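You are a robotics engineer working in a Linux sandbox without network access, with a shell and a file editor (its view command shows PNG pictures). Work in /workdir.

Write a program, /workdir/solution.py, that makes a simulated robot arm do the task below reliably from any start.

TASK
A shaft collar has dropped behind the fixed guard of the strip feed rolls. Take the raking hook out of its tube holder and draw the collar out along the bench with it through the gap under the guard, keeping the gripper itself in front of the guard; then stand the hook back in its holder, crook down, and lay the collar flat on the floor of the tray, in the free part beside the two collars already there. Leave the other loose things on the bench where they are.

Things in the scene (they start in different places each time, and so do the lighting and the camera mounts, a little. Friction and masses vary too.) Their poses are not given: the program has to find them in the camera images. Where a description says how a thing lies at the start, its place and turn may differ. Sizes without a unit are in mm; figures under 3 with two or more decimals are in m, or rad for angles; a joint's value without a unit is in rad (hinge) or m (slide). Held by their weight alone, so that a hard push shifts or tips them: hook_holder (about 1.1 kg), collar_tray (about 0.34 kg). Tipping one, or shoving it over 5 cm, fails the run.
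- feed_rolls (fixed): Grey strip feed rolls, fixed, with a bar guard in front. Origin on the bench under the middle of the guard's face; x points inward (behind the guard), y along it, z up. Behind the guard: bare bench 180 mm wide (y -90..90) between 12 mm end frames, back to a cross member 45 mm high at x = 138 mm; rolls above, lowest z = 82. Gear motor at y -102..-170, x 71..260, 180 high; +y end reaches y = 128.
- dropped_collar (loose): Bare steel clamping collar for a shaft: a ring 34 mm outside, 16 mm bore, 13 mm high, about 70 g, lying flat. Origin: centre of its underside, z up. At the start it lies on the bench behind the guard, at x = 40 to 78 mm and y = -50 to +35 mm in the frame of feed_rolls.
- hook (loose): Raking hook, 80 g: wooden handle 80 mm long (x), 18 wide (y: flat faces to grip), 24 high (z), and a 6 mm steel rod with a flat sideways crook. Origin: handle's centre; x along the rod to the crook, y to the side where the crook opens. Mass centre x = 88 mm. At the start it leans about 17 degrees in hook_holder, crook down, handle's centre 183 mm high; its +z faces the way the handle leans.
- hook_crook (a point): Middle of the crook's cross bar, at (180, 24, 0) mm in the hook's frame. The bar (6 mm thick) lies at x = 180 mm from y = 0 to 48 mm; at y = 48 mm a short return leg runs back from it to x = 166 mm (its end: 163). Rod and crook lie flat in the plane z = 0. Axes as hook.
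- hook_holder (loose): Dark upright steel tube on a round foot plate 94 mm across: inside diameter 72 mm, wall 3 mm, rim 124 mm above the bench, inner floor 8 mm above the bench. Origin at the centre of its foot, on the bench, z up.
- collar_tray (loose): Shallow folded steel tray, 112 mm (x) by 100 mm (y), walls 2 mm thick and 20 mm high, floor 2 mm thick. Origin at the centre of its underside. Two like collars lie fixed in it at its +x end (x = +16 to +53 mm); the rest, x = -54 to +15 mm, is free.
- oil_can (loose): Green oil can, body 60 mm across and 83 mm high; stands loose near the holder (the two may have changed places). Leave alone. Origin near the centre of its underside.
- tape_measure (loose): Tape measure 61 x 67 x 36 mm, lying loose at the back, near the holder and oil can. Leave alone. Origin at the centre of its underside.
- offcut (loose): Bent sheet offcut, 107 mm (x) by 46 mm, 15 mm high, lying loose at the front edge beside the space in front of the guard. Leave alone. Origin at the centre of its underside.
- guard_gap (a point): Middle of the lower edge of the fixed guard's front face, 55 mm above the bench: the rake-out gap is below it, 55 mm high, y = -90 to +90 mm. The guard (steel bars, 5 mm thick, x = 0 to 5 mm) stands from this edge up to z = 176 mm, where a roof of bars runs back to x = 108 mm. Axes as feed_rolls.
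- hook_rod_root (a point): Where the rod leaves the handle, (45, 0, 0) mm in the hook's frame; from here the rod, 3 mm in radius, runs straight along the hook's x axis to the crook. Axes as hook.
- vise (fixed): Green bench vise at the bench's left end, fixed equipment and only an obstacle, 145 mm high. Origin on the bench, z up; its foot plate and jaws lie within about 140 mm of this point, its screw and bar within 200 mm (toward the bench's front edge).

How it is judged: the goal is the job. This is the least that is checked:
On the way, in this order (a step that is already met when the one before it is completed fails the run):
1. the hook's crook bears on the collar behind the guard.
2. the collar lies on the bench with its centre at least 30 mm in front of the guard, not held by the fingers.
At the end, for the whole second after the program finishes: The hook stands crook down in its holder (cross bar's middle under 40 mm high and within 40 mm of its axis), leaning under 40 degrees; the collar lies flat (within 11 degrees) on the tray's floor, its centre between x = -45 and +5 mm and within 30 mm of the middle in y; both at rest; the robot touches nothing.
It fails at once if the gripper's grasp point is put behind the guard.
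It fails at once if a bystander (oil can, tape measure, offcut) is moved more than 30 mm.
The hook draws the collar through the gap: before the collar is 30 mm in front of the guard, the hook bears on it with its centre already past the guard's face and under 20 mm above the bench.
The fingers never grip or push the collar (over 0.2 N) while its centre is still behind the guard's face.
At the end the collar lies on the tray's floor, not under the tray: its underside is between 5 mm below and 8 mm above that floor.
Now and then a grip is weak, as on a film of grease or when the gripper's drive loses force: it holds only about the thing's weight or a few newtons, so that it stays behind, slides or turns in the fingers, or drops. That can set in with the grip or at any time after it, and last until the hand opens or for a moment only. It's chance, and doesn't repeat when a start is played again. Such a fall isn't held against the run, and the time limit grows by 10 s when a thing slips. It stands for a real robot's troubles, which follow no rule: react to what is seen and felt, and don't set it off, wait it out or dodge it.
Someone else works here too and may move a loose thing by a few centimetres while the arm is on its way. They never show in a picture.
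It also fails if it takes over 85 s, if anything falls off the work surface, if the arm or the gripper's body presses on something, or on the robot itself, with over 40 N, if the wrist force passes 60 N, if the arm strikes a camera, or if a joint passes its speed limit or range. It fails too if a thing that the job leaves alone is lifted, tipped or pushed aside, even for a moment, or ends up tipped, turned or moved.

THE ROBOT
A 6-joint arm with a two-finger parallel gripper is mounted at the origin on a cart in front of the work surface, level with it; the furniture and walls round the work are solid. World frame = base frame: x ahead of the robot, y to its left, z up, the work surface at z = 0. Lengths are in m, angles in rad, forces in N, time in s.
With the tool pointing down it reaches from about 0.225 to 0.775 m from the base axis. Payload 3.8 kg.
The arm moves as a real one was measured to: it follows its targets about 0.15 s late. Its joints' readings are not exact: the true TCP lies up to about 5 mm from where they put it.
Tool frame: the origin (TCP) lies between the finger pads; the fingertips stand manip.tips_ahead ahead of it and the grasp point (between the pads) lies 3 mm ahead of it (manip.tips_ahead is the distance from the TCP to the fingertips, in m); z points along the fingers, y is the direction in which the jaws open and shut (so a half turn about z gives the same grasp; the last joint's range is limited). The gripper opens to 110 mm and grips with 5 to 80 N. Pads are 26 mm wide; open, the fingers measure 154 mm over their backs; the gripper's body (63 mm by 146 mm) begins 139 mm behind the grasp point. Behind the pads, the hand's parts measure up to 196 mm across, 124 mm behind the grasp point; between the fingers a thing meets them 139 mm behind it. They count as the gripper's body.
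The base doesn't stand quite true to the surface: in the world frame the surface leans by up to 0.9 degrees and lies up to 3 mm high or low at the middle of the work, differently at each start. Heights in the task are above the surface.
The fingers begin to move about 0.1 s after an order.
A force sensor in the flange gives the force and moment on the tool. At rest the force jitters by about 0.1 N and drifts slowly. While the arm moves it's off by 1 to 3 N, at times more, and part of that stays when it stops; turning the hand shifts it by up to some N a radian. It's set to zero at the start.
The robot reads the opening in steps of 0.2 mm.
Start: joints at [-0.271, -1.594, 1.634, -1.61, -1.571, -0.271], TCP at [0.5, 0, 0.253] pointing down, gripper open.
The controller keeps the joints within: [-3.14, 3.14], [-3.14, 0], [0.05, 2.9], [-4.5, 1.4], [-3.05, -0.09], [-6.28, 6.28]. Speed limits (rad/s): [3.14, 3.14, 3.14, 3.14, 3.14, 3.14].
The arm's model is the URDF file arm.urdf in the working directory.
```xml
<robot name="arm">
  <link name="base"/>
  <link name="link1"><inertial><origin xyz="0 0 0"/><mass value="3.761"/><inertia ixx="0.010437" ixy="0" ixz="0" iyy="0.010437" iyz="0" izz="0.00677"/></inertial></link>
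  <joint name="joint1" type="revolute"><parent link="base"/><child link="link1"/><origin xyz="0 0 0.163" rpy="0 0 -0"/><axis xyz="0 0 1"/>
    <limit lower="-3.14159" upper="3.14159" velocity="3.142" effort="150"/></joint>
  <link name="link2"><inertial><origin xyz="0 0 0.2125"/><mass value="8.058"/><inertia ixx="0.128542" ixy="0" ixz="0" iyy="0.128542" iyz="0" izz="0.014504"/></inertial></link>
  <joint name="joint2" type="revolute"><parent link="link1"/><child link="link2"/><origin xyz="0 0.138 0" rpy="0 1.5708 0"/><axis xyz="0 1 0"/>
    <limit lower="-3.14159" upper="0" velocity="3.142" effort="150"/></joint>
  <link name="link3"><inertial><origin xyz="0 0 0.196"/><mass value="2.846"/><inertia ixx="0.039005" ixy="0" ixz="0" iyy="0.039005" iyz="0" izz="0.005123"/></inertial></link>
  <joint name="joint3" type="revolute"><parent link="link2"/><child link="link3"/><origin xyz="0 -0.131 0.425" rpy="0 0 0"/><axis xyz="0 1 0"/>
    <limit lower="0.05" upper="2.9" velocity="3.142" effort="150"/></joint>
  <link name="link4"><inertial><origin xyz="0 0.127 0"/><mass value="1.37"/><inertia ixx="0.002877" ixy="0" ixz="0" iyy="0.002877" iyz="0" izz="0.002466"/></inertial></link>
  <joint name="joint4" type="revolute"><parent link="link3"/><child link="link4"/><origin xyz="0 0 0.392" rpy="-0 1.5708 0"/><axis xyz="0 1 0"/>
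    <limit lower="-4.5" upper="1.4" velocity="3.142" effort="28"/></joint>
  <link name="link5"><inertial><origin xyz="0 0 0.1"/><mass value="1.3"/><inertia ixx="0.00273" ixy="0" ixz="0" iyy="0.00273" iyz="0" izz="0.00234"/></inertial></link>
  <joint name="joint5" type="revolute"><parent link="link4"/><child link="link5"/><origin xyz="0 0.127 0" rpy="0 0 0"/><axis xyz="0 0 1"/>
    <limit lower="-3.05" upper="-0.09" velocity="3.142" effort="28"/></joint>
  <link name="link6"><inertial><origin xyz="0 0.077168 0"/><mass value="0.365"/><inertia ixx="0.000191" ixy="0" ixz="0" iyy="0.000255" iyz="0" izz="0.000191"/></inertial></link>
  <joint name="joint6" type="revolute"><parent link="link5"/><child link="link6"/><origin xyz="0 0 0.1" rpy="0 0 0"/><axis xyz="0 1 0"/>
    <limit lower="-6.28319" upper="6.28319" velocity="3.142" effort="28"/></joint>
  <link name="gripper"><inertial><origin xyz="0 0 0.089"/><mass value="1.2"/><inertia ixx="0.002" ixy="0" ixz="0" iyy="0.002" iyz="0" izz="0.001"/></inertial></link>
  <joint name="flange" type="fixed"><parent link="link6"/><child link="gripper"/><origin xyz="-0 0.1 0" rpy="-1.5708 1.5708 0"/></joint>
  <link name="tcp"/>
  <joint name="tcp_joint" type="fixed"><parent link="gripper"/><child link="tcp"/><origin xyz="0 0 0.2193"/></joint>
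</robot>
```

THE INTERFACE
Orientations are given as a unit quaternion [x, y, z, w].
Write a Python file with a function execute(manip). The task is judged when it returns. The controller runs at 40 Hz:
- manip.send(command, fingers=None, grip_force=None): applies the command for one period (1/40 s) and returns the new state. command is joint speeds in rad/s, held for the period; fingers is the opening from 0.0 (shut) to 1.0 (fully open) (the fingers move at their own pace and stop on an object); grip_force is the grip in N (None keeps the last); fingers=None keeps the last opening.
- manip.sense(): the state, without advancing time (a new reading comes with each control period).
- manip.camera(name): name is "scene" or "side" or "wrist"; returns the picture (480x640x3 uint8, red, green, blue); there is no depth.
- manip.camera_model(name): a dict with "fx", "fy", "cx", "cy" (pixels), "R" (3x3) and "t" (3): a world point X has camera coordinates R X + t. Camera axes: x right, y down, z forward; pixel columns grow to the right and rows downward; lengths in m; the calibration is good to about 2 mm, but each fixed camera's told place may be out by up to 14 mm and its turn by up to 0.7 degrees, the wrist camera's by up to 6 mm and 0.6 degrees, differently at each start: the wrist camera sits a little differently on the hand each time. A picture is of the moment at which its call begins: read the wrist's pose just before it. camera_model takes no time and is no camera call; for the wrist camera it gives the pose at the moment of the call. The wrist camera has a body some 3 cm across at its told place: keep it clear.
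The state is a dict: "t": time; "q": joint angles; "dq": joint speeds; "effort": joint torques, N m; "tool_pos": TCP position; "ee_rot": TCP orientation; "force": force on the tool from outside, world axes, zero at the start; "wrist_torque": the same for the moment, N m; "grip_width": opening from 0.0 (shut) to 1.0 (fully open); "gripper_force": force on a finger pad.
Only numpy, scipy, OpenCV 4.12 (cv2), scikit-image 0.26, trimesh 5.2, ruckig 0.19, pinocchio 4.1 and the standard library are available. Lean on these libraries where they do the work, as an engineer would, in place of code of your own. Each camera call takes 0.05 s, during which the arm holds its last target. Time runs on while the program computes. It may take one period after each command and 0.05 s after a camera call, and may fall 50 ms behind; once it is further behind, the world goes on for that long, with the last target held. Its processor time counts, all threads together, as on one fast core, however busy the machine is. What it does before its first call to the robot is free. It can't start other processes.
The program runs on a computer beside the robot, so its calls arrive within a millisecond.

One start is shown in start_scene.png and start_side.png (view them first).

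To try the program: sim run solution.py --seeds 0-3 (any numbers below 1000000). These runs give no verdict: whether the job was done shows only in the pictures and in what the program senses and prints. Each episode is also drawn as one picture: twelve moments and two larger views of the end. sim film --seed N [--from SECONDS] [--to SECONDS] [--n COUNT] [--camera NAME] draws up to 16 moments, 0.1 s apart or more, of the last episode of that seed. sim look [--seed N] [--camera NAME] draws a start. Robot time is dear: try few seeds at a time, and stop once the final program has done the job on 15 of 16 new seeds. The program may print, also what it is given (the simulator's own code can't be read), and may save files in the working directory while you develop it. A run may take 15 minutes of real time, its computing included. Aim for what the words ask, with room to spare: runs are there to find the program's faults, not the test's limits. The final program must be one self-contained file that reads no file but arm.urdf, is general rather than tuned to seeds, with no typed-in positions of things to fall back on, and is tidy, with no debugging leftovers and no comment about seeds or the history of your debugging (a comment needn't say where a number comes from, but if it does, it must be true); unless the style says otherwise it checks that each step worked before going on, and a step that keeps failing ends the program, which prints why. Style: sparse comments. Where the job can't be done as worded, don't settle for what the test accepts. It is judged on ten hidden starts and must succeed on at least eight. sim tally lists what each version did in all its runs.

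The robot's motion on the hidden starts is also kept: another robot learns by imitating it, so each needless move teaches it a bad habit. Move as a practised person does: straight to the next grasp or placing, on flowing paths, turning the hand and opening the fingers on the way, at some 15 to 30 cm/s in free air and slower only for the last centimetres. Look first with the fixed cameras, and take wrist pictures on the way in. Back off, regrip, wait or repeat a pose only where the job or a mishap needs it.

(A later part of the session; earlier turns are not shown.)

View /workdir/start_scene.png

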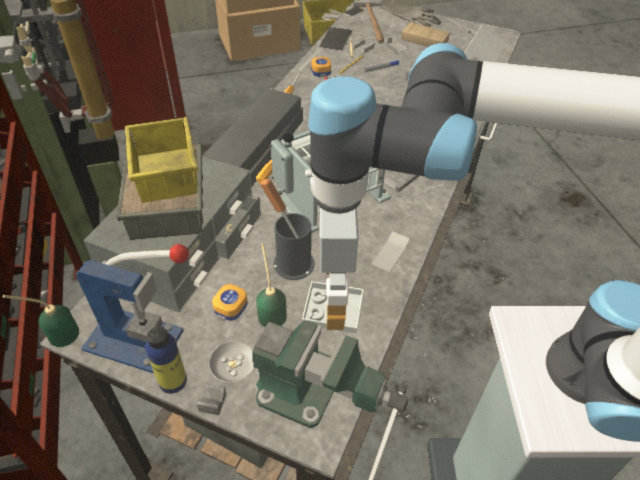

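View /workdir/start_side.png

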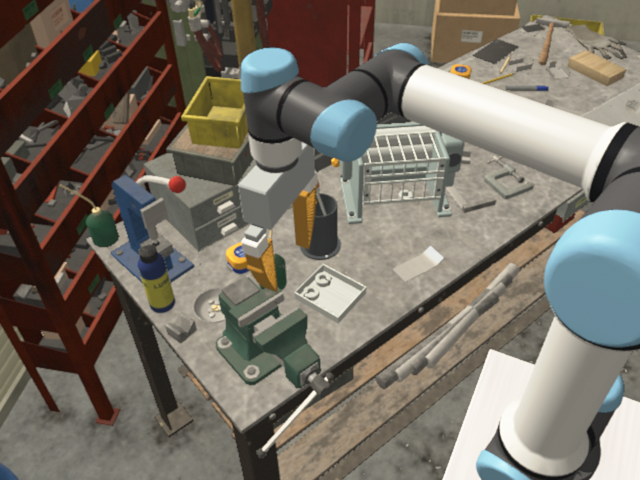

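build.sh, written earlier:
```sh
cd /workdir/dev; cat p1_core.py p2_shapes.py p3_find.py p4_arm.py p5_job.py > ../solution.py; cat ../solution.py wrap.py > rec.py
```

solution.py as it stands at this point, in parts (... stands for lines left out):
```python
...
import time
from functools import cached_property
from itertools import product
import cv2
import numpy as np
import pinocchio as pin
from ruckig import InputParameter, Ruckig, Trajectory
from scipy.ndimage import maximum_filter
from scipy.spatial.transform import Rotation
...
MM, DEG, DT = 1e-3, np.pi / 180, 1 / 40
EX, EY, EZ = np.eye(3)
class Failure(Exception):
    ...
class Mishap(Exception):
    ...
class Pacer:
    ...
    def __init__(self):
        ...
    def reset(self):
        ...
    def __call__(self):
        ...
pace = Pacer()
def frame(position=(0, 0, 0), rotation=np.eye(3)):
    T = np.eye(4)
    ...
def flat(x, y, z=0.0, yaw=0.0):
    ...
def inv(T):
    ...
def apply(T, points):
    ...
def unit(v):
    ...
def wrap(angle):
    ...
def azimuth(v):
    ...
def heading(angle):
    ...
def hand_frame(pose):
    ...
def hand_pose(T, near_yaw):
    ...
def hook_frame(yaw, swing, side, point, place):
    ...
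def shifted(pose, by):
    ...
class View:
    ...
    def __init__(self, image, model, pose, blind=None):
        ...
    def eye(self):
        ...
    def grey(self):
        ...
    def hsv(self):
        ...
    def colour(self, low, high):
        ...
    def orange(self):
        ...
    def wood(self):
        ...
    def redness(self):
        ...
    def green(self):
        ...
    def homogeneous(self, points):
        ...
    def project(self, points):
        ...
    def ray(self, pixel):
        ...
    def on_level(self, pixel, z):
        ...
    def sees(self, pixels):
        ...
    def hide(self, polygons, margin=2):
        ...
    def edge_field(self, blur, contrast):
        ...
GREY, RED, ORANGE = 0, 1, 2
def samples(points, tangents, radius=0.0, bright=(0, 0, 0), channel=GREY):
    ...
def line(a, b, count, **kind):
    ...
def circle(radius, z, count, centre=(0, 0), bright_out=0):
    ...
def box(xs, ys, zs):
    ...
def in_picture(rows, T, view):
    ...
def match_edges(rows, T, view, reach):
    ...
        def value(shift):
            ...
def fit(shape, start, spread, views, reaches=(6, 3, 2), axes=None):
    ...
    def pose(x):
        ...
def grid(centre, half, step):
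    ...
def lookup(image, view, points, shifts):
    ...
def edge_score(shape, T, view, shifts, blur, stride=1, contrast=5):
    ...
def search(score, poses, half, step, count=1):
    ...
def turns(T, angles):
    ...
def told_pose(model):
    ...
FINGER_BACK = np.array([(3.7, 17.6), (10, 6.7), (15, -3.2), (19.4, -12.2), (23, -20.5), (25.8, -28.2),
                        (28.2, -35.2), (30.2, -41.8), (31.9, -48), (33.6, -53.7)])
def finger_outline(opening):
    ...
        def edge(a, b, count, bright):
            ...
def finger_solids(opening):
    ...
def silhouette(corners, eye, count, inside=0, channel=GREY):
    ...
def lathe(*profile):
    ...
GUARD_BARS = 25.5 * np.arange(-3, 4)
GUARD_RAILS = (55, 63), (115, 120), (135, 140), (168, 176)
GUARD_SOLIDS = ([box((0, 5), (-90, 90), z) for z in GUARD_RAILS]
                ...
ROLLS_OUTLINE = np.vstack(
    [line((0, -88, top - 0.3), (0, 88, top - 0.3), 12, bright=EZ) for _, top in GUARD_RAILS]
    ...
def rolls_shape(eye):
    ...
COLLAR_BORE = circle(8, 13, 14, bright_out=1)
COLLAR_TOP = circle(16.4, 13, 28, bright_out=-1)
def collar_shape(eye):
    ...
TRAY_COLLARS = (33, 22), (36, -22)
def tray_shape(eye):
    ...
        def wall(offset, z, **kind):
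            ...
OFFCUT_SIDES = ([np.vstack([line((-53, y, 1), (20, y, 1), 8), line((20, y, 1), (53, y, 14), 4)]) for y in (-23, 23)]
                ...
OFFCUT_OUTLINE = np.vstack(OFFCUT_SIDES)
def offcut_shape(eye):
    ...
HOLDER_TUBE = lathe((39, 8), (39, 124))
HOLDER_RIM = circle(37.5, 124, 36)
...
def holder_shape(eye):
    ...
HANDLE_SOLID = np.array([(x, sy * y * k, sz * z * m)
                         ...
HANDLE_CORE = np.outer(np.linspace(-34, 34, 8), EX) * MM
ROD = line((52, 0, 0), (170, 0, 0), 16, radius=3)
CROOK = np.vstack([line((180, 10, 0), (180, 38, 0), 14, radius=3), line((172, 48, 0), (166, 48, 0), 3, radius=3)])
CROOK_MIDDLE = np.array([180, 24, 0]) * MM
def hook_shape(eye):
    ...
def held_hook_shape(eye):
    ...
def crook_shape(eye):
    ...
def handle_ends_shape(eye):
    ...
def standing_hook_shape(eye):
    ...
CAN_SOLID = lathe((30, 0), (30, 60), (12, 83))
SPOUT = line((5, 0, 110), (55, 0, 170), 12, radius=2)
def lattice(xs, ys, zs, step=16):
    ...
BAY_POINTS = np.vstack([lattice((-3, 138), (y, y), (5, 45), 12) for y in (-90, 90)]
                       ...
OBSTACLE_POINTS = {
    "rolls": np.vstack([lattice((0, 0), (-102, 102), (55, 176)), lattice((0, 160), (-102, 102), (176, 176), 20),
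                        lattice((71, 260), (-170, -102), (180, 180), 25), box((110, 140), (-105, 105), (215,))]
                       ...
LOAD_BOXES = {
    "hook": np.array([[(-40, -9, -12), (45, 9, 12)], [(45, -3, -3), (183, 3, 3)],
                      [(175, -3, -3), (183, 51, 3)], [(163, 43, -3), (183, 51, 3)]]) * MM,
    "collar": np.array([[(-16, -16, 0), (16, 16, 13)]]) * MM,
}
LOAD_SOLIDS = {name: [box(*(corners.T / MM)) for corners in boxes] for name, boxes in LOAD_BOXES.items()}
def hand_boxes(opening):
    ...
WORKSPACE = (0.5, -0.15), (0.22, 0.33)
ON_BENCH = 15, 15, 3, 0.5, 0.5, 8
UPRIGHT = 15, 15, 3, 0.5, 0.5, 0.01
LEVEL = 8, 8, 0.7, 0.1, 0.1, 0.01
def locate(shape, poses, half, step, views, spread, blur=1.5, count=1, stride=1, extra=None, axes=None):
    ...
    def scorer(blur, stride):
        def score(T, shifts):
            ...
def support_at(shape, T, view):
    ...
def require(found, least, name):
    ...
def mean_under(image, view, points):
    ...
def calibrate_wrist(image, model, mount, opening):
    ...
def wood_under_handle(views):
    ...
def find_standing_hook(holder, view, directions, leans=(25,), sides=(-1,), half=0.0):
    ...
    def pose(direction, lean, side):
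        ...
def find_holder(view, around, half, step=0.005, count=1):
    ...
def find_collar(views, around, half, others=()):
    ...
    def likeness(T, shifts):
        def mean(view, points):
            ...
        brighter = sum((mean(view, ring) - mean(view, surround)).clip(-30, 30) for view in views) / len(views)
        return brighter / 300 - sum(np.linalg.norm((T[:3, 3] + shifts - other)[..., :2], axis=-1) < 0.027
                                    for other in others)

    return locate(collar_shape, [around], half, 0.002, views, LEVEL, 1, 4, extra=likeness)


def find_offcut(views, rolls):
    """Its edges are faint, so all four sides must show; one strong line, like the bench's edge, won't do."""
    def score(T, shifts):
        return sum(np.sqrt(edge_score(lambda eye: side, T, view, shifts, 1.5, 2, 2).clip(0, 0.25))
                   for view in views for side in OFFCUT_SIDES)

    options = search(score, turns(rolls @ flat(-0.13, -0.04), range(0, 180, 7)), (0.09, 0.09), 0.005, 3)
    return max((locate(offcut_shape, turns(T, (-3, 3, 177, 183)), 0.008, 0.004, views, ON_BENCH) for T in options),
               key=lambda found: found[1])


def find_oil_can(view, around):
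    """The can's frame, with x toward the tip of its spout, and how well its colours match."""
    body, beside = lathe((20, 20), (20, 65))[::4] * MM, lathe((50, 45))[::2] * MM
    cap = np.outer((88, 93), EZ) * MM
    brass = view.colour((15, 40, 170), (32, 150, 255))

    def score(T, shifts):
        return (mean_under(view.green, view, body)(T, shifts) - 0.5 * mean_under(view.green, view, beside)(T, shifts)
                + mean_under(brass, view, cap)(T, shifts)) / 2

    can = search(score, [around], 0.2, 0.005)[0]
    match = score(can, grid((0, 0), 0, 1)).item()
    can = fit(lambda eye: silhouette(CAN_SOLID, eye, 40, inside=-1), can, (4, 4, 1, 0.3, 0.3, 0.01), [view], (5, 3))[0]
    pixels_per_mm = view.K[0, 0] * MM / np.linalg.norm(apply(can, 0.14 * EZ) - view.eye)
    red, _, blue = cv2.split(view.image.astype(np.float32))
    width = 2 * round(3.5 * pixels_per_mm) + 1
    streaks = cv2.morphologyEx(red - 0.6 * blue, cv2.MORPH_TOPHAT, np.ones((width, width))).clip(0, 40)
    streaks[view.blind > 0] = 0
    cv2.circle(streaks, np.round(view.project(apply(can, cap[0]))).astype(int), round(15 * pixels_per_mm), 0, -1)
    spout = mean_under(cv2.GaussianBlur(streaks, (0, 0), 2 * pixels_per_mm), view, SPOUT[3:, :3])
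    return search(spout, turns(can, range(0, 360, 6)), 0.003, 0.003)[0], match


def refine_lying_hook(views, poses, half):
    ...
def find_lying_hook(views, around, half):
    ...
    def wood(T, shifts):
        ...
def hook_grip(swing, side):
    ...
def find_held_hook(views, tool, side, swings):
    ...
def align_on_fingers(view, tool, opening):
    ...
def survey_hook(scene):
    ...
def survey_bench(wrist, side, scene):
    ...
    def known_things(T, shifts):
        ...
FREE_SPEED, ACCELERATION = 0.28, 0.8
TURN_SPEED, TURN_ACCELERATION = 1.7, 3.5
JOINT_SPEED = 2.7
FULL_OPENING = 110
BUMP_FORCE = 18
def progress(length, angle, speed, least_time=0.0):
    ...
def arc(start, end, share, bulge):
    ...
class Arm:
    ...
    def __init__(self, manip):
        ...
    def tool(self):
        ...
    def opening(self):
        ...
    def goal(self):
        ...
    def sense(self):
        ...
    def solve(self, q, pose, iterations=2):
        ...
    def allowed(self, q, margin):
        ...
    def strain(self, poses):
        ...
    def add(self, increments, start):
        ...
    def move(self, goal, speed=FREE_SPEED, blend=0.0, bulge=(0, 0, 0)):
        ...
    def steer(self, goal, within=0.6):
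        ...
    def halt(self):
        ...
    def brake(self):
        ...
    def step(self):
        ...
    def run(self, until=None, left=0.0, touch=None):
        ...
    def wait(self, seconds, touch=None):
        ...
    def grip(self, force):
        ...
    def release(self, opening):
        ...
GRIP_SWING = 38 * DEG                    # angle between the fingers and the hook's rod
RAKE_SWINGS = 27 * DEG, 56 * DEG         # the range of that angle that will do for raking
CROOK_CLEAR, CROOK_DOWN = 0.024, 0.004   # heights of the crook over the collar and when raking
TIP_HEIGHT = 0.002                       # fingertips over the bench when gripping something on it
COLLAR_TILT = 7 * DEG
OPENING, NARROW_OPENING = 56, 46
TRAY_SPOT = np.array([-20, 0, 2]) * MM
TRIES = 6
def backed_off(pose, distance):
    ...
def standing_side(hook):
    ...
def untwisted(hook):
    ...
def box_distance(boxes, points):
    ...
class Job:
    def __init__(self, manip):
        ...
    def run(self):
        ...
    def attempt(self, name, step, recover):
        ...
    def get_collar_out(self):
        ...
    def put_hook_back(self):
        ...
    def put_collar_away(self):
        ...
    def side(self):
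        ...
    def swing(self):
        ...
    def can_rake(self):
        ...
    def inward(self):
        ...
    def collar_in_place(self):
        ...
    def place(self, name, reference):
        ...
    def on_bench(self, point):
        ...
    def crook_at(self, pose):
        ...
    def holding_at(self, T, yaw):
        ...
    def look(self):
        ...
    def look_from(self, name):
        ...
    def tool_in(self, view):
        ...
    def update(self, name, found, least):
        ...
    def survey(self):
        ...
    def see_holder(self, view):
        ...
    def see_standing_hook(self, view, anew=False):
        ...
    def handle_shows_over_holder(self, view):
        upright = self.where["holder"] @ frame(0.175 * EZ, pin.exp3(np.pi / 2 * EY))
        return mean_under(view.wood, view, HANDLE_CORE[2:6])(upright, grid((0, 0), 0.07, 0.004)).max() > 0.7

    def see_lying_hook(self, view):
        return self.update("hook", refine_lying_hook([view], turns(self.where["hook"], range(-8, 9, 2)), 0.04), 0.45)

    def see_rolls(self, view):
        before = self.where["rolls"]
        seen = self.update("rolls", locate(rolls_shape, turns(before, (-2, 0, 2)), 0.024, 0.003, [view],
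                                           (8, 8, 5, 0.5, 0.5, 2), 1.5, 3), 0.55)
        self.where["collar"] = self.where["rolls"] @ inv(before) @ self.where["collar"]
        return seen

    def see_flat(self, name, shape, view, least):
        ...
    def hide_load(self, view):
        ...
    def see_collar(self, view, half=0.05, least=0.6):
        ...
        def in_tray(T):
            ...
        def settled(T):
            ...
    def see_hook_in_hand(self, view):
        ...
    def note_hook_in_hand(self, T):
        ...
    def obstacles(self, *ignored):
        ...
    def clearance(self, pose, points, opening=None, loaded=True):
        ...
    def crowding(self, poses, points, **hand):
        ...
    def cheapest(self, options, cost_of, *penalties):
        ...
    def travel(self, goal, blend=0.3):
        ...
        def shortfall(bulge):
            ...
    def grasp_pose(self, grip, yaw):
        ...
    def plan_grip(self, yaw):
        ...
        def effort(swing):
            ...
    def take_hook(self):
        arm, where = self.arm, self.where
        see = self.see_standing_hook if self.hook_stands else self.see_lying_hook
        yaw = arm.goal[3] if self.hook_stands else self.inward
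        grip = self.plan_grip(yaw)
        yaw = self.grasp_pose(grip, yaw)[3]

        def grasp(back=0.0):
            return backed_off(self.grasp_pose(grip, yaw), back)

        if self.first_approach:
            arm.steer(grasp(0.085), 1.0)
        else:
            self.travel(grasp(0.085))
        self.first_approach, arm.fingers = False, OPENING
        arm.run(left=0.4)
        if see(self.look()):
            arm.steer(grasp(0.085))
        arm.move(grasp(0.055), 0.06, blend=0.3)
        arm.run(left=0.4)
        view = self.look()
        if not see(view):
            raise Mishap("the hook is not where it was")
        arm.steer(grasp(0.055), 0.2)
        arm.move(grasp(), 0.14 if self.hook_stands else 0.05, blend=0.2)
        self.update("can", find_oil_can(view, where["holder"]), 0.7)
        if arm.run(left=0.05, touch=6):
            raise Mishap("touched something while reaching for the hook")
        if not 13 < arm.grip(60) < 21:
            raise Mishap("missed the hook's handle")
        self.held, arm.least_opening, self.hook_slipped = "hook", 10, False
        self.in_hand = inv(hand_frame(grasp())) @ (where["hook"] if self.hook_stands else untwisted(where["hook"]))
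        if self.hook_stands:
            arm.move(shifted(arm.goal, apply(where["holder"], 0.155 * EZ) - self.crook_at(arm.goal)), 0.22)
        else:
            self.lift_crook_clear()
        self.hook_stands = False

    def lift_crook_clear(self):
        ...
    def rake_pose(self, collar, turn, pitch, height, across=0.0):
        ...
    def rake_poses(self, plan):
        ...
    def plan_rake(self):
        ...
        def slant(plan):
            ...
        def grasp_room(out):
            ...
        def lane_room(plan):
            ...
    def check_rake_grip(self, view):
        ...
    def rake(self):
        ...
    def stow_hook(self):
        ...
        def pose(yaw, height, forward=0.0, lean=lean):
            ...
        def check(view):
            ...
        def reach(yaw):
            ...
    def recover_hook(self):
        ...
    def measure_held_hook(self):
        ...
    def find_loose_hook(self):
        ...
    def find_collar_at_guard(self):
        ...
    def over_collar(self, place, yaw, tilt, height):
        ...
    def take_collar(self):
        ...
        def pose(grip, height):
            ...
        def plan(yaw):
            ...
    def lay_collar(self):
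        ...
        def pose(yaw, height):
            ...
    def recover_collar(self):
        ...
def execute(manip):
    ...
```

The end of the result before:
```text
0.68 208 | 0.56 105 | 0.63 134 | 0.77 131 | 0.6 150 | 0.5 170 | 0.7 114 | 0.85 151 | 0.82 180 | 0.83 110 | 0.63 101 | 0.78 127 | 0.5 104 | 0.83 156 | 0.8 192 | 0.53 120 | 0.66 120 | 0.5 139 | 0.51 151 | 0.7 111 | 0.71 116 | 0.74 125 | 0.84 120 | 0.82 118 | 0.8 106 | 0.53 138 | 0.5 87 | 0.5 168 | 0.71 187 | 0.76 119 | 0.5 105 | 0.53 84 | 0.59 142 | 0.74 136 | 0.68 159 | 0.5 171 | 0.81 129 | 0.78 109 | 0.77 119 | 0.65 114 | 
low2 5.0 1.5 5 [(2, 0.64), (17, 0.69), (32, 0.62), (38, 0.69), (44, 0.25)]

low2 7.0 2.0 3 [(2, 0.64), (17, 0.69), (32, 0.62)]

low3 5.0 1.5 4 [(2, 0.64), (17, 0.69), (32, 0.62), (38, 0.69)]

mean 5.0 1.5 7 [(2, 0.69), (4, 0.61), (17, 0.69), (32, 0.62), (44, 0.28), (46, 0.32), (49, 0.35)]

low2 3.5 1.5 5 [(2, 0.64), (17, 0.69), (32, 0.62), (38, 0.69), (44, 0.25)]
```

```bash
cd /workdir/dev; python - <<'E'
def rep(a,b,n=1):
    global s
    assert s.count(a)==n,(a,s.count(a)); s=s.replace(a,b)
s=open('p3_find.py').read()
i=s.index('def find_offcut'); j=s.index('def find_oil_can')
s=s[:i]+'''def find_offcut(views, rolls):
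    """Its edges are faint, so it is judged by its two weakest sides: one strong line won't do."""
    def score(T, shifts):
        sides = [sum(edge_score(lambda eye: side, T, view, shifts, 2, 2, 7) for view in views) for side in OFFCUT_SIDES]
        return np.sort(sides, axis=0)[:2].sum(axis=0)

    options = search(score, turns(rolls @ flat(-0.13, -0.04), range(0, 360, 8)), 0.09, 0.005, 4)
    return max((locate(offcut_shape, turns(T, (-3, 0, 3)), 0.005, 0.004, views, ON_BENCH) for T in options),
               key=lambda found: found[1])


'''+s[j:]
open('p3_find.py','w').write(s)
s=open('p5_job.py').read()
rep('''        self.update("can", find_oil_can(view, where["holder"]), 0.7)
''','''        self.see_oil_can(view)
''')
rep('''    def see_rolls''','''    def see_oil_can(self, view):
        can, match = find_oil_can(view, self.where["holder"])
        if match > 0.6 and np.linalg.norm((can - self.where["can"])[:2, 3]) > 0.015:
            self.where["can"] = can

    def see_rolls''')
open('p5_job.py','w').write(s)
E
sh build.sh; cat p5_job.py; python -m pyflakes ../solution.py 2>&1 | head; awk 'length>120' ../solution.py; wc ../solution.py
```

```text
# ---------------------------------------------------------------- the job

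GRIP_SWING = 38 * DEG                    # angle between the fingers and the hook's rod
RAKE_SWINGS = 27 * DEG, 56 * DEG         # the range of that angle that will do for raking
CROOK_CLEAR, CROOK_DOWN = 0.024, 0.004   # heights of the crook over the collar and when raking
TIP_HEIGHT = 0.002                       # fingertips over the bench when gripping something on it
COLLAR_TILT = 7 * DEG
OPENING, NARROW_OPENING = 56, 46
TRAY_SPOT = np.array([-20, 0, 2]) * MM
TRIES = 6


def backed_off(pose, distance):
    return shifted(pose, -distance * hand_frame(pose)[:3, 2])


def standing_side(hook):
    """Which way a standing hook's crook opens, seen from the side its handle leans to."""
    return np.sign(hook[:2, 2] @ hook[:2, 0])


def untwisted(hook):
    """A lying hook as it will be once the pads have rolled its handle upright."""
    return hook_frame(azimuth(hook[:, 0]), np.arccos(-hook[2, 0]), np.sign(hook[2, 2]), (0, 0, 0), hook[:3, 3])


def box_distance(boxes, points):
    outside = np.maximum(np.maximum(boxes[:, None, 0] - points, points - boxes[:, None, 1]), 0)
    return np.sqrt(np.einsum("bnk,bnk->bn", outside, outside).min())


class Job:
    def __init__(self, manip):
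        self.manip, self.arm = manip, Arm(manip)
        self.where = {}          # world frame of each thing
        self.fixed = {}          # corrected poses of the fixed cameras
        self.mount = None        # the wrist camera's frame in the tool frame
        self.held = None
        self.in_hand = None      # the held thing's frame in the tool frame
        self.first_approach = True
        self.hook_stands = True
        self.hook_slipped = False
        self.collar_is_out = False

    def run(self):
        self.survey()
        self.attempt("rake the collar out", self.get_collar_out, self.recover_hook)
        self.attempt("stand the hook in its holder", self.put_hook_back, self.recover_hook)
        self.attempt("lay the collar in the tray", self.put_collar_away, self.recover_collar)

    def attempt(self, name, step, recover):
        for trial in range(TRIES):
            try:
                if trial:
                    self.arm.brake()
                    recover()
                return step()
            except Mishap as mishap:
                print(f"{self.arm.state['t']:.1f} s, trying to {name}: {mishap}")
        self.arm.brake()
        raise Failure(f"could not {name} in {TRIES} tries")

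    def get_collar_out(self):
        while not self.collar_is_out:
            if not self.held:
                self.take_hook()
            if self.can_rake:
                self.rake()
            else:
                self.stow_hook()

    def put_hook_back(self):
        if not self.held and not self.hook_stands:
            self.take_hook()
        if self.held:
            self.stow_hook()

    def put_collar_away(self):
        if not self.held and not self.collar_in_place:
            self.take_collar()
        if self.held:
            self.lay_collar()

    # ---- what is known

    @property
    def side(self):
        return np.sign(self.in_hand[1, 1])

    @property
    def swing(self):
        return np.arctan2(-self.in_hand[0, 0], self.in_hand[2, 0])

    @property
    def can_rake(self):
        return RAKE_SWINGS[0] < self.swing < RAKE_SWINGS[1] and self.in_hand[:3, 3] @ self.in_hand[:3, 0] < 0.025

    @property
    def inward(self):
        return azimuth(self.where["rolls"][:, 0])

    @property
    def collar_in_place(self):
        x, y, _ = self.place("collar", "tray")
        return -0.041 < x < 0.001 and abs(y) < 0.026

    def place(self, name, reference):
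        return apply(inv(self.where[reference]), self.where[name][:3, 3])

    def on_bench(self, point):
        rolls = self.where["rolls"]
        return apply(rolls, apply(inv(rolls), point) * [1, 1, 0])

    def crook_at(self, pose):
        return apply(hand_frame(pose) @ self.in_hand, CROOK_MIDDLE)

    def holding_at(self, T, yaw):
        """Hand pose that puts the held thing at T."""
        return hand_pose(T @ inv(self.in_hand), yaw)

    # ---- seeing

    def look(self):
        tool, opening = self.arm.sense()
        image, model = self.manip.camera("wrist"), self.manip.camera_model("wrist")
        pace.reset()
        view = View(image, model, tool @ self.mount)
        view.hide([apply(tool, solid) for solid in finger_solids(opening)])
        return view

    def look_from(self, name):
        image, model = self.manip.camera(name), self.manip.camera_model(name)
        pace.reset()
        return View(image, model, self.fixed.get(name, told_pose(model)))

    def tool_in(self, view):
        return view.pose @ inv(self.mount)

    def update(self, name, found, least):
        if found[1] >= least:
            self.where[name] = found[0]
        return found[1] >= least

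    def survey(self):
        """Find the hook, set off toward it, and work out the rest of the bench on the way."""
        arm, where = self.arm, self.where
        self.mount = inv(arm.tool) @ told_pose(self.manip.camera_model("wrist"))
        wrist, side, scene = self.look(), self.look_from("side"), self.look_from("scene")
        self.mount = calibrate_wrist(wrist.image, wrist.model, self.mount, arm.opening)
        wrist.pose, told = arm.tool @ self.mount, scene.pose
        where.update(survey_hook(scene))
        grasp = hand_pose(where["hook"] @ inv(hook_grip(GRIP_SWING, -1)), 0.0)
        # Turn the way that leaves less turning for later; the side camera looks into the guard.
        inward = azimuth(side.pose[:, 2])
        grasp[3] = min(grasp[3] + 2 * np.pi * np.arange(-1, 2), key=lambda y: abs(y) + 1.3 * abs(y - inward))
        arm.move(backed_off(grasp, 0.09))
        pace.step = arm.step

        where.update(survey_bench(wrist, side, scene))
        for name in ("holder", "hook"):
            where[name] = scene.pose @ inv(told) @ where[name]
        where["can"] = find_oil_can(scene, where["holder"])[0]
        self.fixed = dict(side=side.pose, scene=scene.pose)

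    def see_holder(self, view):
        before = self.where["holder"]
        seen = self.update("holder", find_holder(view, before, 0.055, 0.004, 2), 0.5)
        if self.hook_stands:
            self.where["hook"] = frame(self.where["holder"][:3, 3] - before[:3, 3]) @ self.where["hook"]
        return seen

    def see_standing_hook(self, view, anew=False):
        hook = self.where["hook"]
        if anew:
            options = np.arange(0, 360, 5) * DEG, (13, 19, 25), (-1, 1), 0.006
        else:
            directions = azimuth(-hook[:, 0]) + np.arange(-32, 33, 4) * DEG
            options = directions, (15, 20, 25), (standing_side(hook),), 0.003
        return self.see_holder(view) and self.update(
            "hook", find_standing_hook(self.where["holder"], view, *options), 0.55)

    def handle_shows_over_holder(self, view):
        upright = self.where["holder"] @ frame(0.175 * EZ, pin.exp3(np.pi / 2 * EY))
        return mean_under(view.wood, view, HANDLE_CORE[2:6])(upright, grid((0, 0), 0.07, 0.004)).max() > 0.7

    def see_lying_hook(self, view):
        return self.update("hook", refine_lying_hook([view], turns(self.where["hook"], range(-8, 9, 2)), 0.04), 0.45)

    def see_oil_can(self, view):
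        can, match = find_oil_can(view, self.where["holder"])
        if match > 0.6 and np.linalg.norm((can - self.where["can"])[:2, 3]) > 0.015:
            self.where["can"] = can

    def see_rolls(self, view):
        before = self.where["rolls"]
        seen = self.update("rolls", locate(rolls_shape, turns(before, (-2, 0, 2)), 0.024, 0.003, [view],
                                           (8, 8, 5, 0.5, 0.5, 2), 1.5, 3), 0.55)
        self.where["collar"] = self.where["rolls"] @ inv(before) @ self.where["collar"]
        return seen

    def see_flat(self, name, shape, view, least):
        """Confirm a loose flat thing where it was, or else search the surroundings for it."""
        before, spread = self.where[name], (15, 15, 1, 0.3, 0.3, 8)
        before = flat(*self.on_bench(before[:3, 3]), azimuth(before[:, 0]))
        T, support, visible = fit(shape, before, spread, [view], (5, 3, 2))
        found = T, support * min(1.0, visible / 0.35)
        if found[1] < 0.75:
            found = max(found, locate(shape, turns(before, range(-24, 25, 6)), 0.05, 0.004, [view], spread, 2, 3, 2),
                        key=lambda f: f[1])
        return self.update(name, found, least)

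    def hide_load(self, view):
        if self.held:
            T = self.tool_in(view) @ self.in_hand
            view.hide([apply(T, solid) for solid in LOAD_SOLIDS[self.held]], 1)

    def see_collar(self, view, half=0.05, least=0.6):
        """Confirm the collar where it was, or else search the surroundings for it."""
        rolls, tray = self.where["rolls"], self.where["tray"]
        view.hide([apply(rolls, solid) for solid in GUARD_SOLIDS], 1)
        self.hide_load(view)

        def in_tray(T):
            return np.all(np.abs(apply(inv(tray), T[:3, 3])[:2]) < (0.045, 0.04))

        def settled(T):
            x, y, z = self.on_bench(T[:3, 3])
            return flat(x, y, tray[2, 3] + TRAY_SPOT[2] if in_tray(T) else z)

        T, support, visible = fit(collar_shape, settled(self.where["collar"]), LEVEL, [view], (4, 2, 2))
        if support < 0.8 or visible < 0.2:
            others = apply(tray, [(x * MM, y * MM, 0) for x, y in TRAY_COLLARS])
            T, support = find_collar([view], settled(self.where["collar"]), half, others)
        # Steel on steel shows few edges.
        return self.update("collar", (T, support), 0.35 if in_tray(T) else least)

    def see_hook_in_hand(self, view):
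        """Measure the hook in the fingers; returns how far its crook has moved there."""
        tool, before = self.tool_in(view), self.in_hand
        T = fit(held_hook_shape, tool @ before, (2, 1, 2, 1, 2, 0.7), [view], (8, 4, 2))[0]
        if min(support_at(crook_shape, T, view), support_at(handle_ends_shape, T, view)) < 0.4:
            if support_at(handle_ends_shape, tool @ before, view) > 0.7:
                return 0.0
            T, support = find_held_hook([view], tool, self.side, range(-14, 62, 2))
            if min(support, support_at(crook_shape, T, view)) < 0.5:
                raise Mishap("the hook has turned out of sight in the fingers")
        return self.note_hook_in_hand(inv(tool) @ T)

    def note_hook_in_hand(self, T):
        swing, before, self.in_hand = self.swing, self.in_hand, T
        self.hook_slipped |= self.swing < swing - 7 * DEG
        return np.linalg.norm(apply(T, CROOK_MIDDLE) - apply(before, CROOK_MIDDLE))

    # ---- planning

    def obstacles(self, *ignored):
        return np.vstack([apply(self.where[name], points) for name, points in OBSTACLE_POINTS.items()
                          if name not in ignored and name != self.held])

    def clearance(self, pose, points, opening=None, loaded=True):
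        """Distance from the hand and its load to the nearest of the points."""
        pace()
        local = apply(inv(hand_frame(pose)), points)
        gap = box_distance(hand_boxes(opening or self.arm.opening), local)
        if self.held and loaded:
            gap = min(gap, box_distance(LOAD_BOXES[self.held], apply(inv(self.in_hand), local)))
        return gap

    def crowding(self, poses, points, **hand):
        """Zero with 25 mm to spare at every pose, one on contact."""
        return max(0, 1 - min(self.clearance(pose, points, **hand) for pose in poses) / 0.025) ** 2

    def cheapest(self, options, cost_of, *penalties):
        chosen, lowest = None, np.inf
        for option in sorted(options, key=cost_of):
            cost = cost_of(option)
            for penalty in penalties:
                if cost < lowest:
                    cost += penalty(option)
            if cost < lowest:
                chosen, lowest = option, cost
        if chosen is None:
            raise Failure("no suitable pose is within the arm's reach")
        return chosen

    def travel(self, goal, blend=0.3):
        """Go to the goal on the flattest arc that keeps clear of everything."""
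        start, points = self.arm.goal, self.obstacles()
        share = np.linspace(0, 1, 19)[1:-1]
        first, last = (0.8 * self.clearance(pose, points) for pose in (start, goal))
        wanted = np.minimum(0.025, np.minimum(first + 0.06 * share, last + 0.06 * (1 - share)))

        def shortfall(bulge):
            worst = 0.0
            for pose, gap in zip(arc(start, goal, share, bulge), wanted):
                worst = max(worst, 1 - self.clearance(pose, points) / gap)
                if worst > 0.9:
                    break
            return 4 * worst ** 2

        bulges = [rise * EZ - away * heading(self.inward) for rise in (0, 0.025, 0.05, 0.08, 0.11, 0.15)
                  for away in (0, 0.03, 0.06)]
        bulge = self.cheapest(bulges, lambda b: 3 * np.linalg.norm(b), shortfall,
                              lambda b: 0.5 * self.arm.strain(arc(start, goal, share[::3], b)))
        return self.arm.move(goal, blend=blend, bulge=bulge)

    # ---- taking the hook

    def grasp_pose(self, grip, yaw):
        """Hand pose for a grip on the handle, with the fingertips kept off the bench."""
        hook = self.where["hook"] if self.hook_stands else untwisted(self.where["hook"])
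        pose = hand_pose(hook @ inv(grip), yaw)
        lowest_tip = apply(hand_frame(pose), box((-13, 13), (0,), (22,)))[:, 2].min()
        return shifted(pose, max(0, self.on_bench(pose[:3])[2] + TIP_HEIGHT - lowest_tip) * EZ)

    def plan_grip(self, yaw):
        """The grip on the handle that is best for raking, as far as reach and room allow."""
        hook, points = self.where["hook"], self.obstacles("hook")
        side = standing_side(hook) if self.hook_stands else np.sign(hook[2, 2])

        def effort(swing):
            pose = self.grasp_pose(hook_grip(swing, side), yaw)
            lifted = shifted(pose, (0.145 if self.hook_stands else 0.03) * EZ)
            return self.arm.strain([backed_off(pose, 0.085), lifted]) + self.crowding([pose], points, opening=OPENING)

        swings = np.radians((38, 31, 15, 0) if self.hook_stands else (40, 46, 52, 60, 70))
        return hook_grip(self.cheapest(swings, lambda swing: 0.6 * abs(swing - GRIP_SWING) + 2 * (
            not RAKE_SWINGS[0] < swing < RAKE_SWINGS[1]), effort), side)

    def take_hook(self):
        arm, where = self.arm, self.where
        see = self.see_standing_hook if self.hook_stands else self.see_lying_hook
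        yaw = arm.goal[3] if self.hook_stands else self.inward
        grip = self.plan_grip(yaw)
        yaw = self.grasp_pose(grip, yaw)[3]

        def grasp(back=0.0):
            return backed_off(self.grasp_pose(grip, yaw), back)

        if self.first_approach:
            arm.steer(grasp(0.085), 1.0)
        else:
            self.travel(grasp(0.085))
< truncated lines 344-378 >
...IDDLE, crook), yaw), blend=0.3)

    # ---- raking

    def rake_pose(self, collar, turn, pitch, height, across=0.0):
        """Hand pose with the crook round a collar whose place is given in the frame of the rolls."""
        yaw = self.inward + turn
        place = apply(self.where["rolls"], (collar[0], collar[1], height)) + 0.02 * heading(yaw)
        return self.holding_at(hook_frame(yaw, (90 - pitch) * DEG, self.side, CROOK_MIDDLE + across * EY, place), yaw)

    def rake_poses(self, plan):
        """Poses to look from, to enter by, over and behind the collar, and at the end of the pull."""
        out, turn = plan
        along = heading(turn)
        behind = self.place("collar", "rolls") + 0.011 * along
        entry = behind - along * max(behind[0] + 0.04, 0.04) / along[0]
        pitch = np.clip(np.arctan2(0.018, max(behind[0] + 0.025, 0.01)) / DEG, 8, 13)
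        return dict(view=self.rake_pose(entry - 0.01 * along, turn, 11, 0.17, 0.005),
                    entry=self.rake_pose(entry, turn, 13, CROOK_CLEAR + 0.006, 0.005),
                    over=self.rake_pose(behind, turn, pitch, CROOK_CLEAR, 0.005),
                    down=self.rake_pose(behind, turn, pitch + 6, CROOK_DOWN, 0.005),
                    out=self.rake_pose(out, turn, 21, CROOK_DOWN))

    def plan_rake(self):
        """Where to leave the collar, and how far to turn the hook, to stay clear of the other things."""
        rolls, collar = self.where["rolls"], self.place("collar", "rolls")
        around, in_lane = self.obstacles(), np.vstack([self.obstacles("rolls"), apply(rolls, BAY_POINTS)])

        def slant(plan):
            pull = np.arctan2(collar[1] - plan[0][1], max(collar[0] - plan[0][0], 0.03))
            return 0.4 * pull ** 2 + 0.6 * (pull - plan[1]) ** 2

        def grasp_room(out):
            return min(self.crowding([self.over_collar(apply(rolls, out), self.inward + turn * DEG, COLLAR_TILT, 0)],
                                     around, opening=OPENING, loaded=False) for turn in (-20, 0, 20))

        def lane_room(plan):
            stops = self.rake_poses(plan)
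            return (self.crowding([stops["entry"], *np.linspace(stops["down"], stops["out"], 5)], in_lane)
                    + 0.5 * self.arm.strain([stops["entry"], stops["out"]]))

        room = {(-0.06, y, 0): grasp_room((-0.06, y, 0)) for y in np.arange(-0.04, 0.061, 0.01)}
        return self.cheapest(product(room, np.arange(-15, 21, 5) * DEG), lambda plan: slant(plan) + room[plan[0]],
                             lane_room)

    def check_rake_grip(self, view):
        self.see_hook_in_hand(view)
        if not self.can_rake:
            raise Mishap("the hook has turned too far in the fingers to rake with")

    def rake(self):
        arm = self.arm
        lifted = arm.tick + len(arm.queue)
        plan = self.plan_rake()
        arrival = self.travel(self.rake_poses(plan)["view"], blend=0.25)
        for tick in (lifted, (lifted + arrival) // 2):
            arm.run(until=tick)
            self.check_rake_grip(self.look())
        arm.steer(self.rake_poses(plan)["view"])
        arm.move(self.rake_poses(plan)["entry"], 0.17, blend=0.4)
        arm.run(until=arrival - 2)
        view = self.look()
        self.check_rake_grip(view)
        self.hide_load(view)
        if not self.see_rolls(view):
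            raise Mishap("cannot make out the guard")
        if not self.see_flat("offcut", offcut_shape, view, 0.7):
            self.update("offcut", find_offcut([view], self.where["rolls"]), 0.65)
        self.see_collar(view, least=0.7)
        plan = self.plan_rake()
        arm.steer(self.rake_poses(plan)["entry"])

        arm.run(left=0.15)
        self.check_rake_grip(self.look())
        arm.steer(self.rake_poses(plan)["entry"], 0.2)
        arm.move(self.rake_poses(plan)["over"], 0.16, blend=0.25)
        if arm.run(left=0.3, touch=7):
            raise Mishap("the hook caught on the way in")
        self.see_collar(self.look(), least=0.75)
        arm.steer(self.rake_poses(plan)["over"], 0.2)
        arm.move(self.rake_poses(plan)["down"], 0.06, blend=0.1)
        arm.move(self.rake_poses(plan)["out"], 0.12, blend=0.05)
        if arm.run(left=0.1, touch=12):
            raise Mishap("the hook caught on the way out")

        self.where["collar"] = self.where["rolls"] @ frame(plan[0])
        arm.move(shifted(arm.goal, 0.004 * heading(arm.goal[3]) + 0.045 * EZ), 0.12, blend=0.05)
        arm.run(left=0.25)
        view = self.look()
        self.see_hook_in_hand(view)
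        self.collar_is_out = self.see_collar(view, 0.03) and self.place("collar", "rolls")[0] < -0.04
        if not self.collar_is_out:
            raise Mishap("the collar did not come out")

    # ---- putting the hook back

    def stow_hook(self):
        """A hook that has slipped may hang loose, so it goes in upright and is leant over inside."""
        arm, where = self.arm, self.where
        lean = 0 if self.hook_slipped else 13

        def pose(yaw, height, forward=0.0, lean=lean):
            place = apply(where["holder"], height * EZ) + forward * heading(yaw)
            return self.holding_at(hook_frame(yaw, lean * DEG, self.side, CROOK_MIDDLE, place), yaw)

        def check(view):
            if -12 * DEG < self.swing < RAKE_SWINGS[1] and self.see_hook_in_hand(view) > 0.02:
                raise Mishap("the hook has turned in the fingers")
            self.hide_load(view)
            return self.see_holder(view)

        def reach(yaw):
            poses = [pose(yaw, 0.155)]
            if not self.collar_is_out:
                retaken = hook_frame(yaw, 17 * DEG, self.side, CROOK_MIDDLE, apply(where["holder"], 0.155 * EZ))
                poses.append(hand_pose(retaken @ inv(hook_grip(GRIP_SWING, self.side)), yaw))
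            return arm.strain(poses)

        now, points = arm.goal[3], self.obstacles("holder")
        yaw = self.cheapest(now + np.arange(-180, 181, 15) * DEG, lambda y: 0.15 * (y - now) ** 2, reach,
                            lambda y: self.crowding([pose(y, 0.15), pose(y, 0.013, 0.007, 13)], points,
                                                    opening=OPENING))
        begin = arm.tick + len(arm.queue)
        arrival = self.travel(pose(yaw, 0.155))
        arm.run(until=(begin + arrival) // 2)
        view = self.look()
        seen = check(view)
        self.see_flat("tray", tray_shape, view, 0.65)
        arm.steer(pose(yaw, 0.155))
        arm.run(left=0.05)
        if not (check(self.look()) or seen or self.see_holder(self.look_from("scene"))):
            raise Mishap("cannot make out the holder")
        arm.steer(pose(yaw, 0.15), 0.2)
        if self.hook_slipped:
            arm.move(pose(yaw, 0.115), 0.035, blend=0.1)
        arm.move(pose(yaw, 0.03, 0.005), 0.17, blend=0.15)
        arm.move(pose(yaw, 0.013, 0.007, 13), 0.05, blend=0.25)
        arm.wait(0.05, touch=6)
        if apply(inv(where["holder"]), self.crook_at(arm.goal))[2] > 0.05:
            arm.move(pose(yaw, 0.16), 0.15)
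            arm.run()
            raise Mishap("the hook did not go down into the holder")
        where["hook"] = hook_frame(yaw, 15 * DEG, self.side, CROOK_MIDDLE, self.crook_at(arm.goal))
        arm.release(OPENING)
        self.held, self.hook_stands = None, True
        arm.move(backed_off(arm.goal, 0.075), 0.2)
        arm.run(left=0.35)
        if not self.handle_shows_over_holder(self.look()):
            raise Mishap("the hook is not standing in the holder")

    # ---- after a mishap with the hook

    def recover_hook(self):
        arm = self.arm
        if self.held and arm.least_opening is None:
            self.held = None
        if self.held:
            self.measure_held_hook()
        else:
            self.find_loose_hook()
        if not self.collar_is_out:
            self.find_collar_at_guard()

    def measure_held_hook(self):
        arm = self.arm
        if arm.goal[2] < 0.16:
            self.lift_crook_clear()
            arm.move(shifted(arm.goal, max(0, 0.24 - arm.goal[2]) * EZ), blend=0.3)
            arm.wait(0.2)
        try:
            self.see_hook_in_hand(self.look())
            return
        except Mishap:
            pass
        arm.move(shifted(arm.goal, max(0, 0.34 - arm.goal[2]) * EZ))
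        place = apply(self.where["rolls"], (-0.17, 0.03, 0.34))
        side_on = min(self.inward + np.array([-1, 1]) * np.pi / 2, key=lambda y: abs(y - arm.goal[3]))
        arm.move(np.r_[place, side_on, -20 * DEG, 0], blend=0.3)
        arm.wait(0.4)
        views = [self.look()] + [align_on_fingers(self.look_from(name), arm.tool, arm.opening) for name in self.fixed]
        T, support = find_held_hook(views, arm.tool, self.side, range(-70, 100, 2))
        if support < 0.35:
            raise Mishap("cannot make out the hook in the fingers")
        self.note_hook_in_hand(inv(arm.tool) @ T)

    def find_loose_hook(self):
        arm, where = self.arm, self.where
        arm.release(OPENING)
        near_holder = np.linalg.norm((arm.goal[:3] - where["holder"][:3, 3])[:2]) < 0.12
        if arm.goal[2] < 0.25:
            arm.move(backed_off(arm.goal, 0.07), 0.2)
        if not near_holder:
            arm.move(shifted(arm.goal, max(0, 0.27 - arm.goal[2]) * EZ), blend=0.3)
        arm.wait(0.3)
        self.hook_stands = True
        if near_holder and self.see_standing_hook(self.look(), anew=True):
            return
        scene = self.look_from("scene")
        if self.handle_shows_over_holder(scene) and self.see_standing_hook(scene, anew=True):
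            return
        self.hook_stands = False
        views = [self.look(), scene, self.look_from("side")]
        middle = flat(*WORKSPACE[0], where["rolls"][2, 3])
        if not self.update("hook", find_lying_hook(views, middle, (0.28, 0.36)), 0.35):
            arm.move(shifted(arm.goal, max(0, 0.3 - arm.goal[2]) * EZ))
            arm.move(np.r_[apply(where["rolls"], (-0.17, 0.03, 0.32)), arm.goal[3], 0, 0], blend=0.3)
            arm.run()
            raise Mishap("cannot find the hook")

    def find_collar_at_guard(self):
        rolls, side = self.where["rolls"], self.look_from("side")
        side.hide([apply(rolls, solid) for solid in GUARD_SOLIDS[:4]], 1)
        if self.update("collar", find_collar([side], rolls @ flat(0.01, 0), (0.1, 0.075)), 0.8):
            self.collar_is_out = self.place("collar", "rolls")[0] < -0.045

    # ---- the collar

    def over_collar(self, place, yaw, tilt, height):
        """Hand pose with the fingertips `height` above where they grip a collar lying at `place`."""
        tips = place + (TIP_HEIGHT + 0.008 * np.sin(tilt) + height) * EZ
        return backed_off(np.r_[tips, yaw, tilt, 0], self.manip.tips_ahead)

    def take_collar(self):
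        arm, where = self.arm, self.where

        def pose(grip, height):
            return self.over_collar(where["collar"][:3, 3], *grip, height)

        def plan(yaw):
            points = self.obstacles()
            grips = product(yaw + np.arange(-90, 91, 10) * DEG, (COLLAR_TILT, 15 * DEG, 23 * DEG))
            return self.cheapest(grips, lambda g: 0.3 * (g[0] - yaw) ** 2 + g[1],
                                 lambda g: self.crowding([pose(g, 0.05), pose(g, 0)], points, opening=opening))

        opening = OPENING if np.abs(self.place("collar", "tray")[:2]).max() > 0.09 else NARROW_OPENING
        clear = arm.tick + len(arm.queue)
        grip = plan(self.inward)
        self.travel(pose(grip, 0.1), blend=0.25)
        arm.move(pose(grip, 0.03), 0.13, blend=0.35)
        arm.run(until=clear + 8)
        arm.fingers = opening
        arm.run(left=0.4)
        if not self.see_collar(self.look(), least=0.55):
            raise Mishap("the collar is not where it was")
        if self.place("collar", "rolls")[0] > -0.012 and abs(self.place("collar", "rolls")[1]) < 0.11:
            raise Failure("the collar lies too close to the guard to be gripped")
        grip = plan(grip[0])
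        arm.steer(pose(grip, 0.03), 0.2)
        arm.move(pose(grip, 0), 0.07, blend=0.15)
        arm.run(touch=4)
        if not 23 < arm.grip(30) < 38:
            raise Mishap("missed the collar")
        self.held, arm.least_opening = "collar", 16
        self.in_hand = inv(hand_frame(arm.goal)) @ where["collar"]
        arm.move(shifted(arm.goal, 0.045 * EZ), 0.2)

    def lay_collar(self):
        arm, where = self.arm, self.where
        now, tilt = arm.goal[3:5]

        def pose(yaw, height):
            pose = np.r_[apply(where["tray"], TRAY_SPOT + height * EZ), yaw, tilt, 0]
            return shifted(pose, -hand_frame(pose)[:3, :3] @ self.in_hand[:3, 3])

        square, points = now + wrap(azimuth(where["tray"][:, 0]) - now), self.obstacles("tray")
        yaw = self.cheapest(square + np.arange(-90, 91, 15) * DEG,
                            lambda y: 0.04 * (y - now) ** 2 + 0.3 * np.sin(y - square) ** 2,
                            lambda y: self.crowding([pose(y, 0.05), pose(y, 0)], points, opening=NARROW_OPENING))
        self.travel(pose(yaw, 0.055))
        arm.run(left=0.25)
        view = self.look()
        self.hide_load(view)
        if not self.see_flat("tray", tray_shape, view, 0.45):
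            raise Mishap("cannot make out the tray")
        arm.steer(pose(yaw, 0.055), 0.3)
        arm.move(pose(yaw, 0.005), 0.13, blend=0.2)
        arm.move(pose(yaw, -0.004), 0.011, blend=0.12)
        arm.run(left=0.9)
        arm.wait(0.1, touch=3)
        arm.release(NARROW_OPENING)
        self.held, where["collar"] = None, where["tray"] @ frame(TRAY_SPOT)
        arm.move(shifted(arm.goal, 0.08 * EZ), 0.2)
        arm.wait(0.1)
        if not (self.see_collar(self.look(), 0.02) and self.collar_in_place):
            raise Mishap("the collar is not in its place in the tray")

    def recover_collar(self):
        arm, where = self.arm, self.where
        if self.held and arm.least_opening:
            arm.move(shifted(arm.goal, max(0, 0.12 - arm.goal[2]) * EZ))
            return
        if self.held:
            self.held, where["collar"] = None, frame((where["collar"][:3, 3] + arm.goal[:3]) / 2)
        arm.release(OPENING)
        for height, half in ((0.11, 0.12), (0.25, 0.2)):
            if arm.goal[2] < height:
                arm.move(shifted(arm.goal, (height - arm.goal[2]) * EZ))
                arm.run(left=0.3)
                arm.fingers = FULL_OPENING if height > 0.2 else OPENING
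                arm.wait(0.25)
            view = self.look()
            self.see_flat("tray", tray_shape, view, 0.6)
            if self.see_collar(view, half, 0.7):
                return
        raise Mishap("cannot find the collar")


def execute(manip):
    try:
        Job(manip).run()
    except (Failure, Mishap) as error:
        print("Stopped:", error)
    finally:
        pace.step = None
    return np.array([[(-x, -y, z0), (x, y, z1)] for x, y, z0, z1 in slabs] + [[(-106, -20, -220), (-66, 20, -180)]]) * MM
 1586  8210 70804 ../solution.py
```

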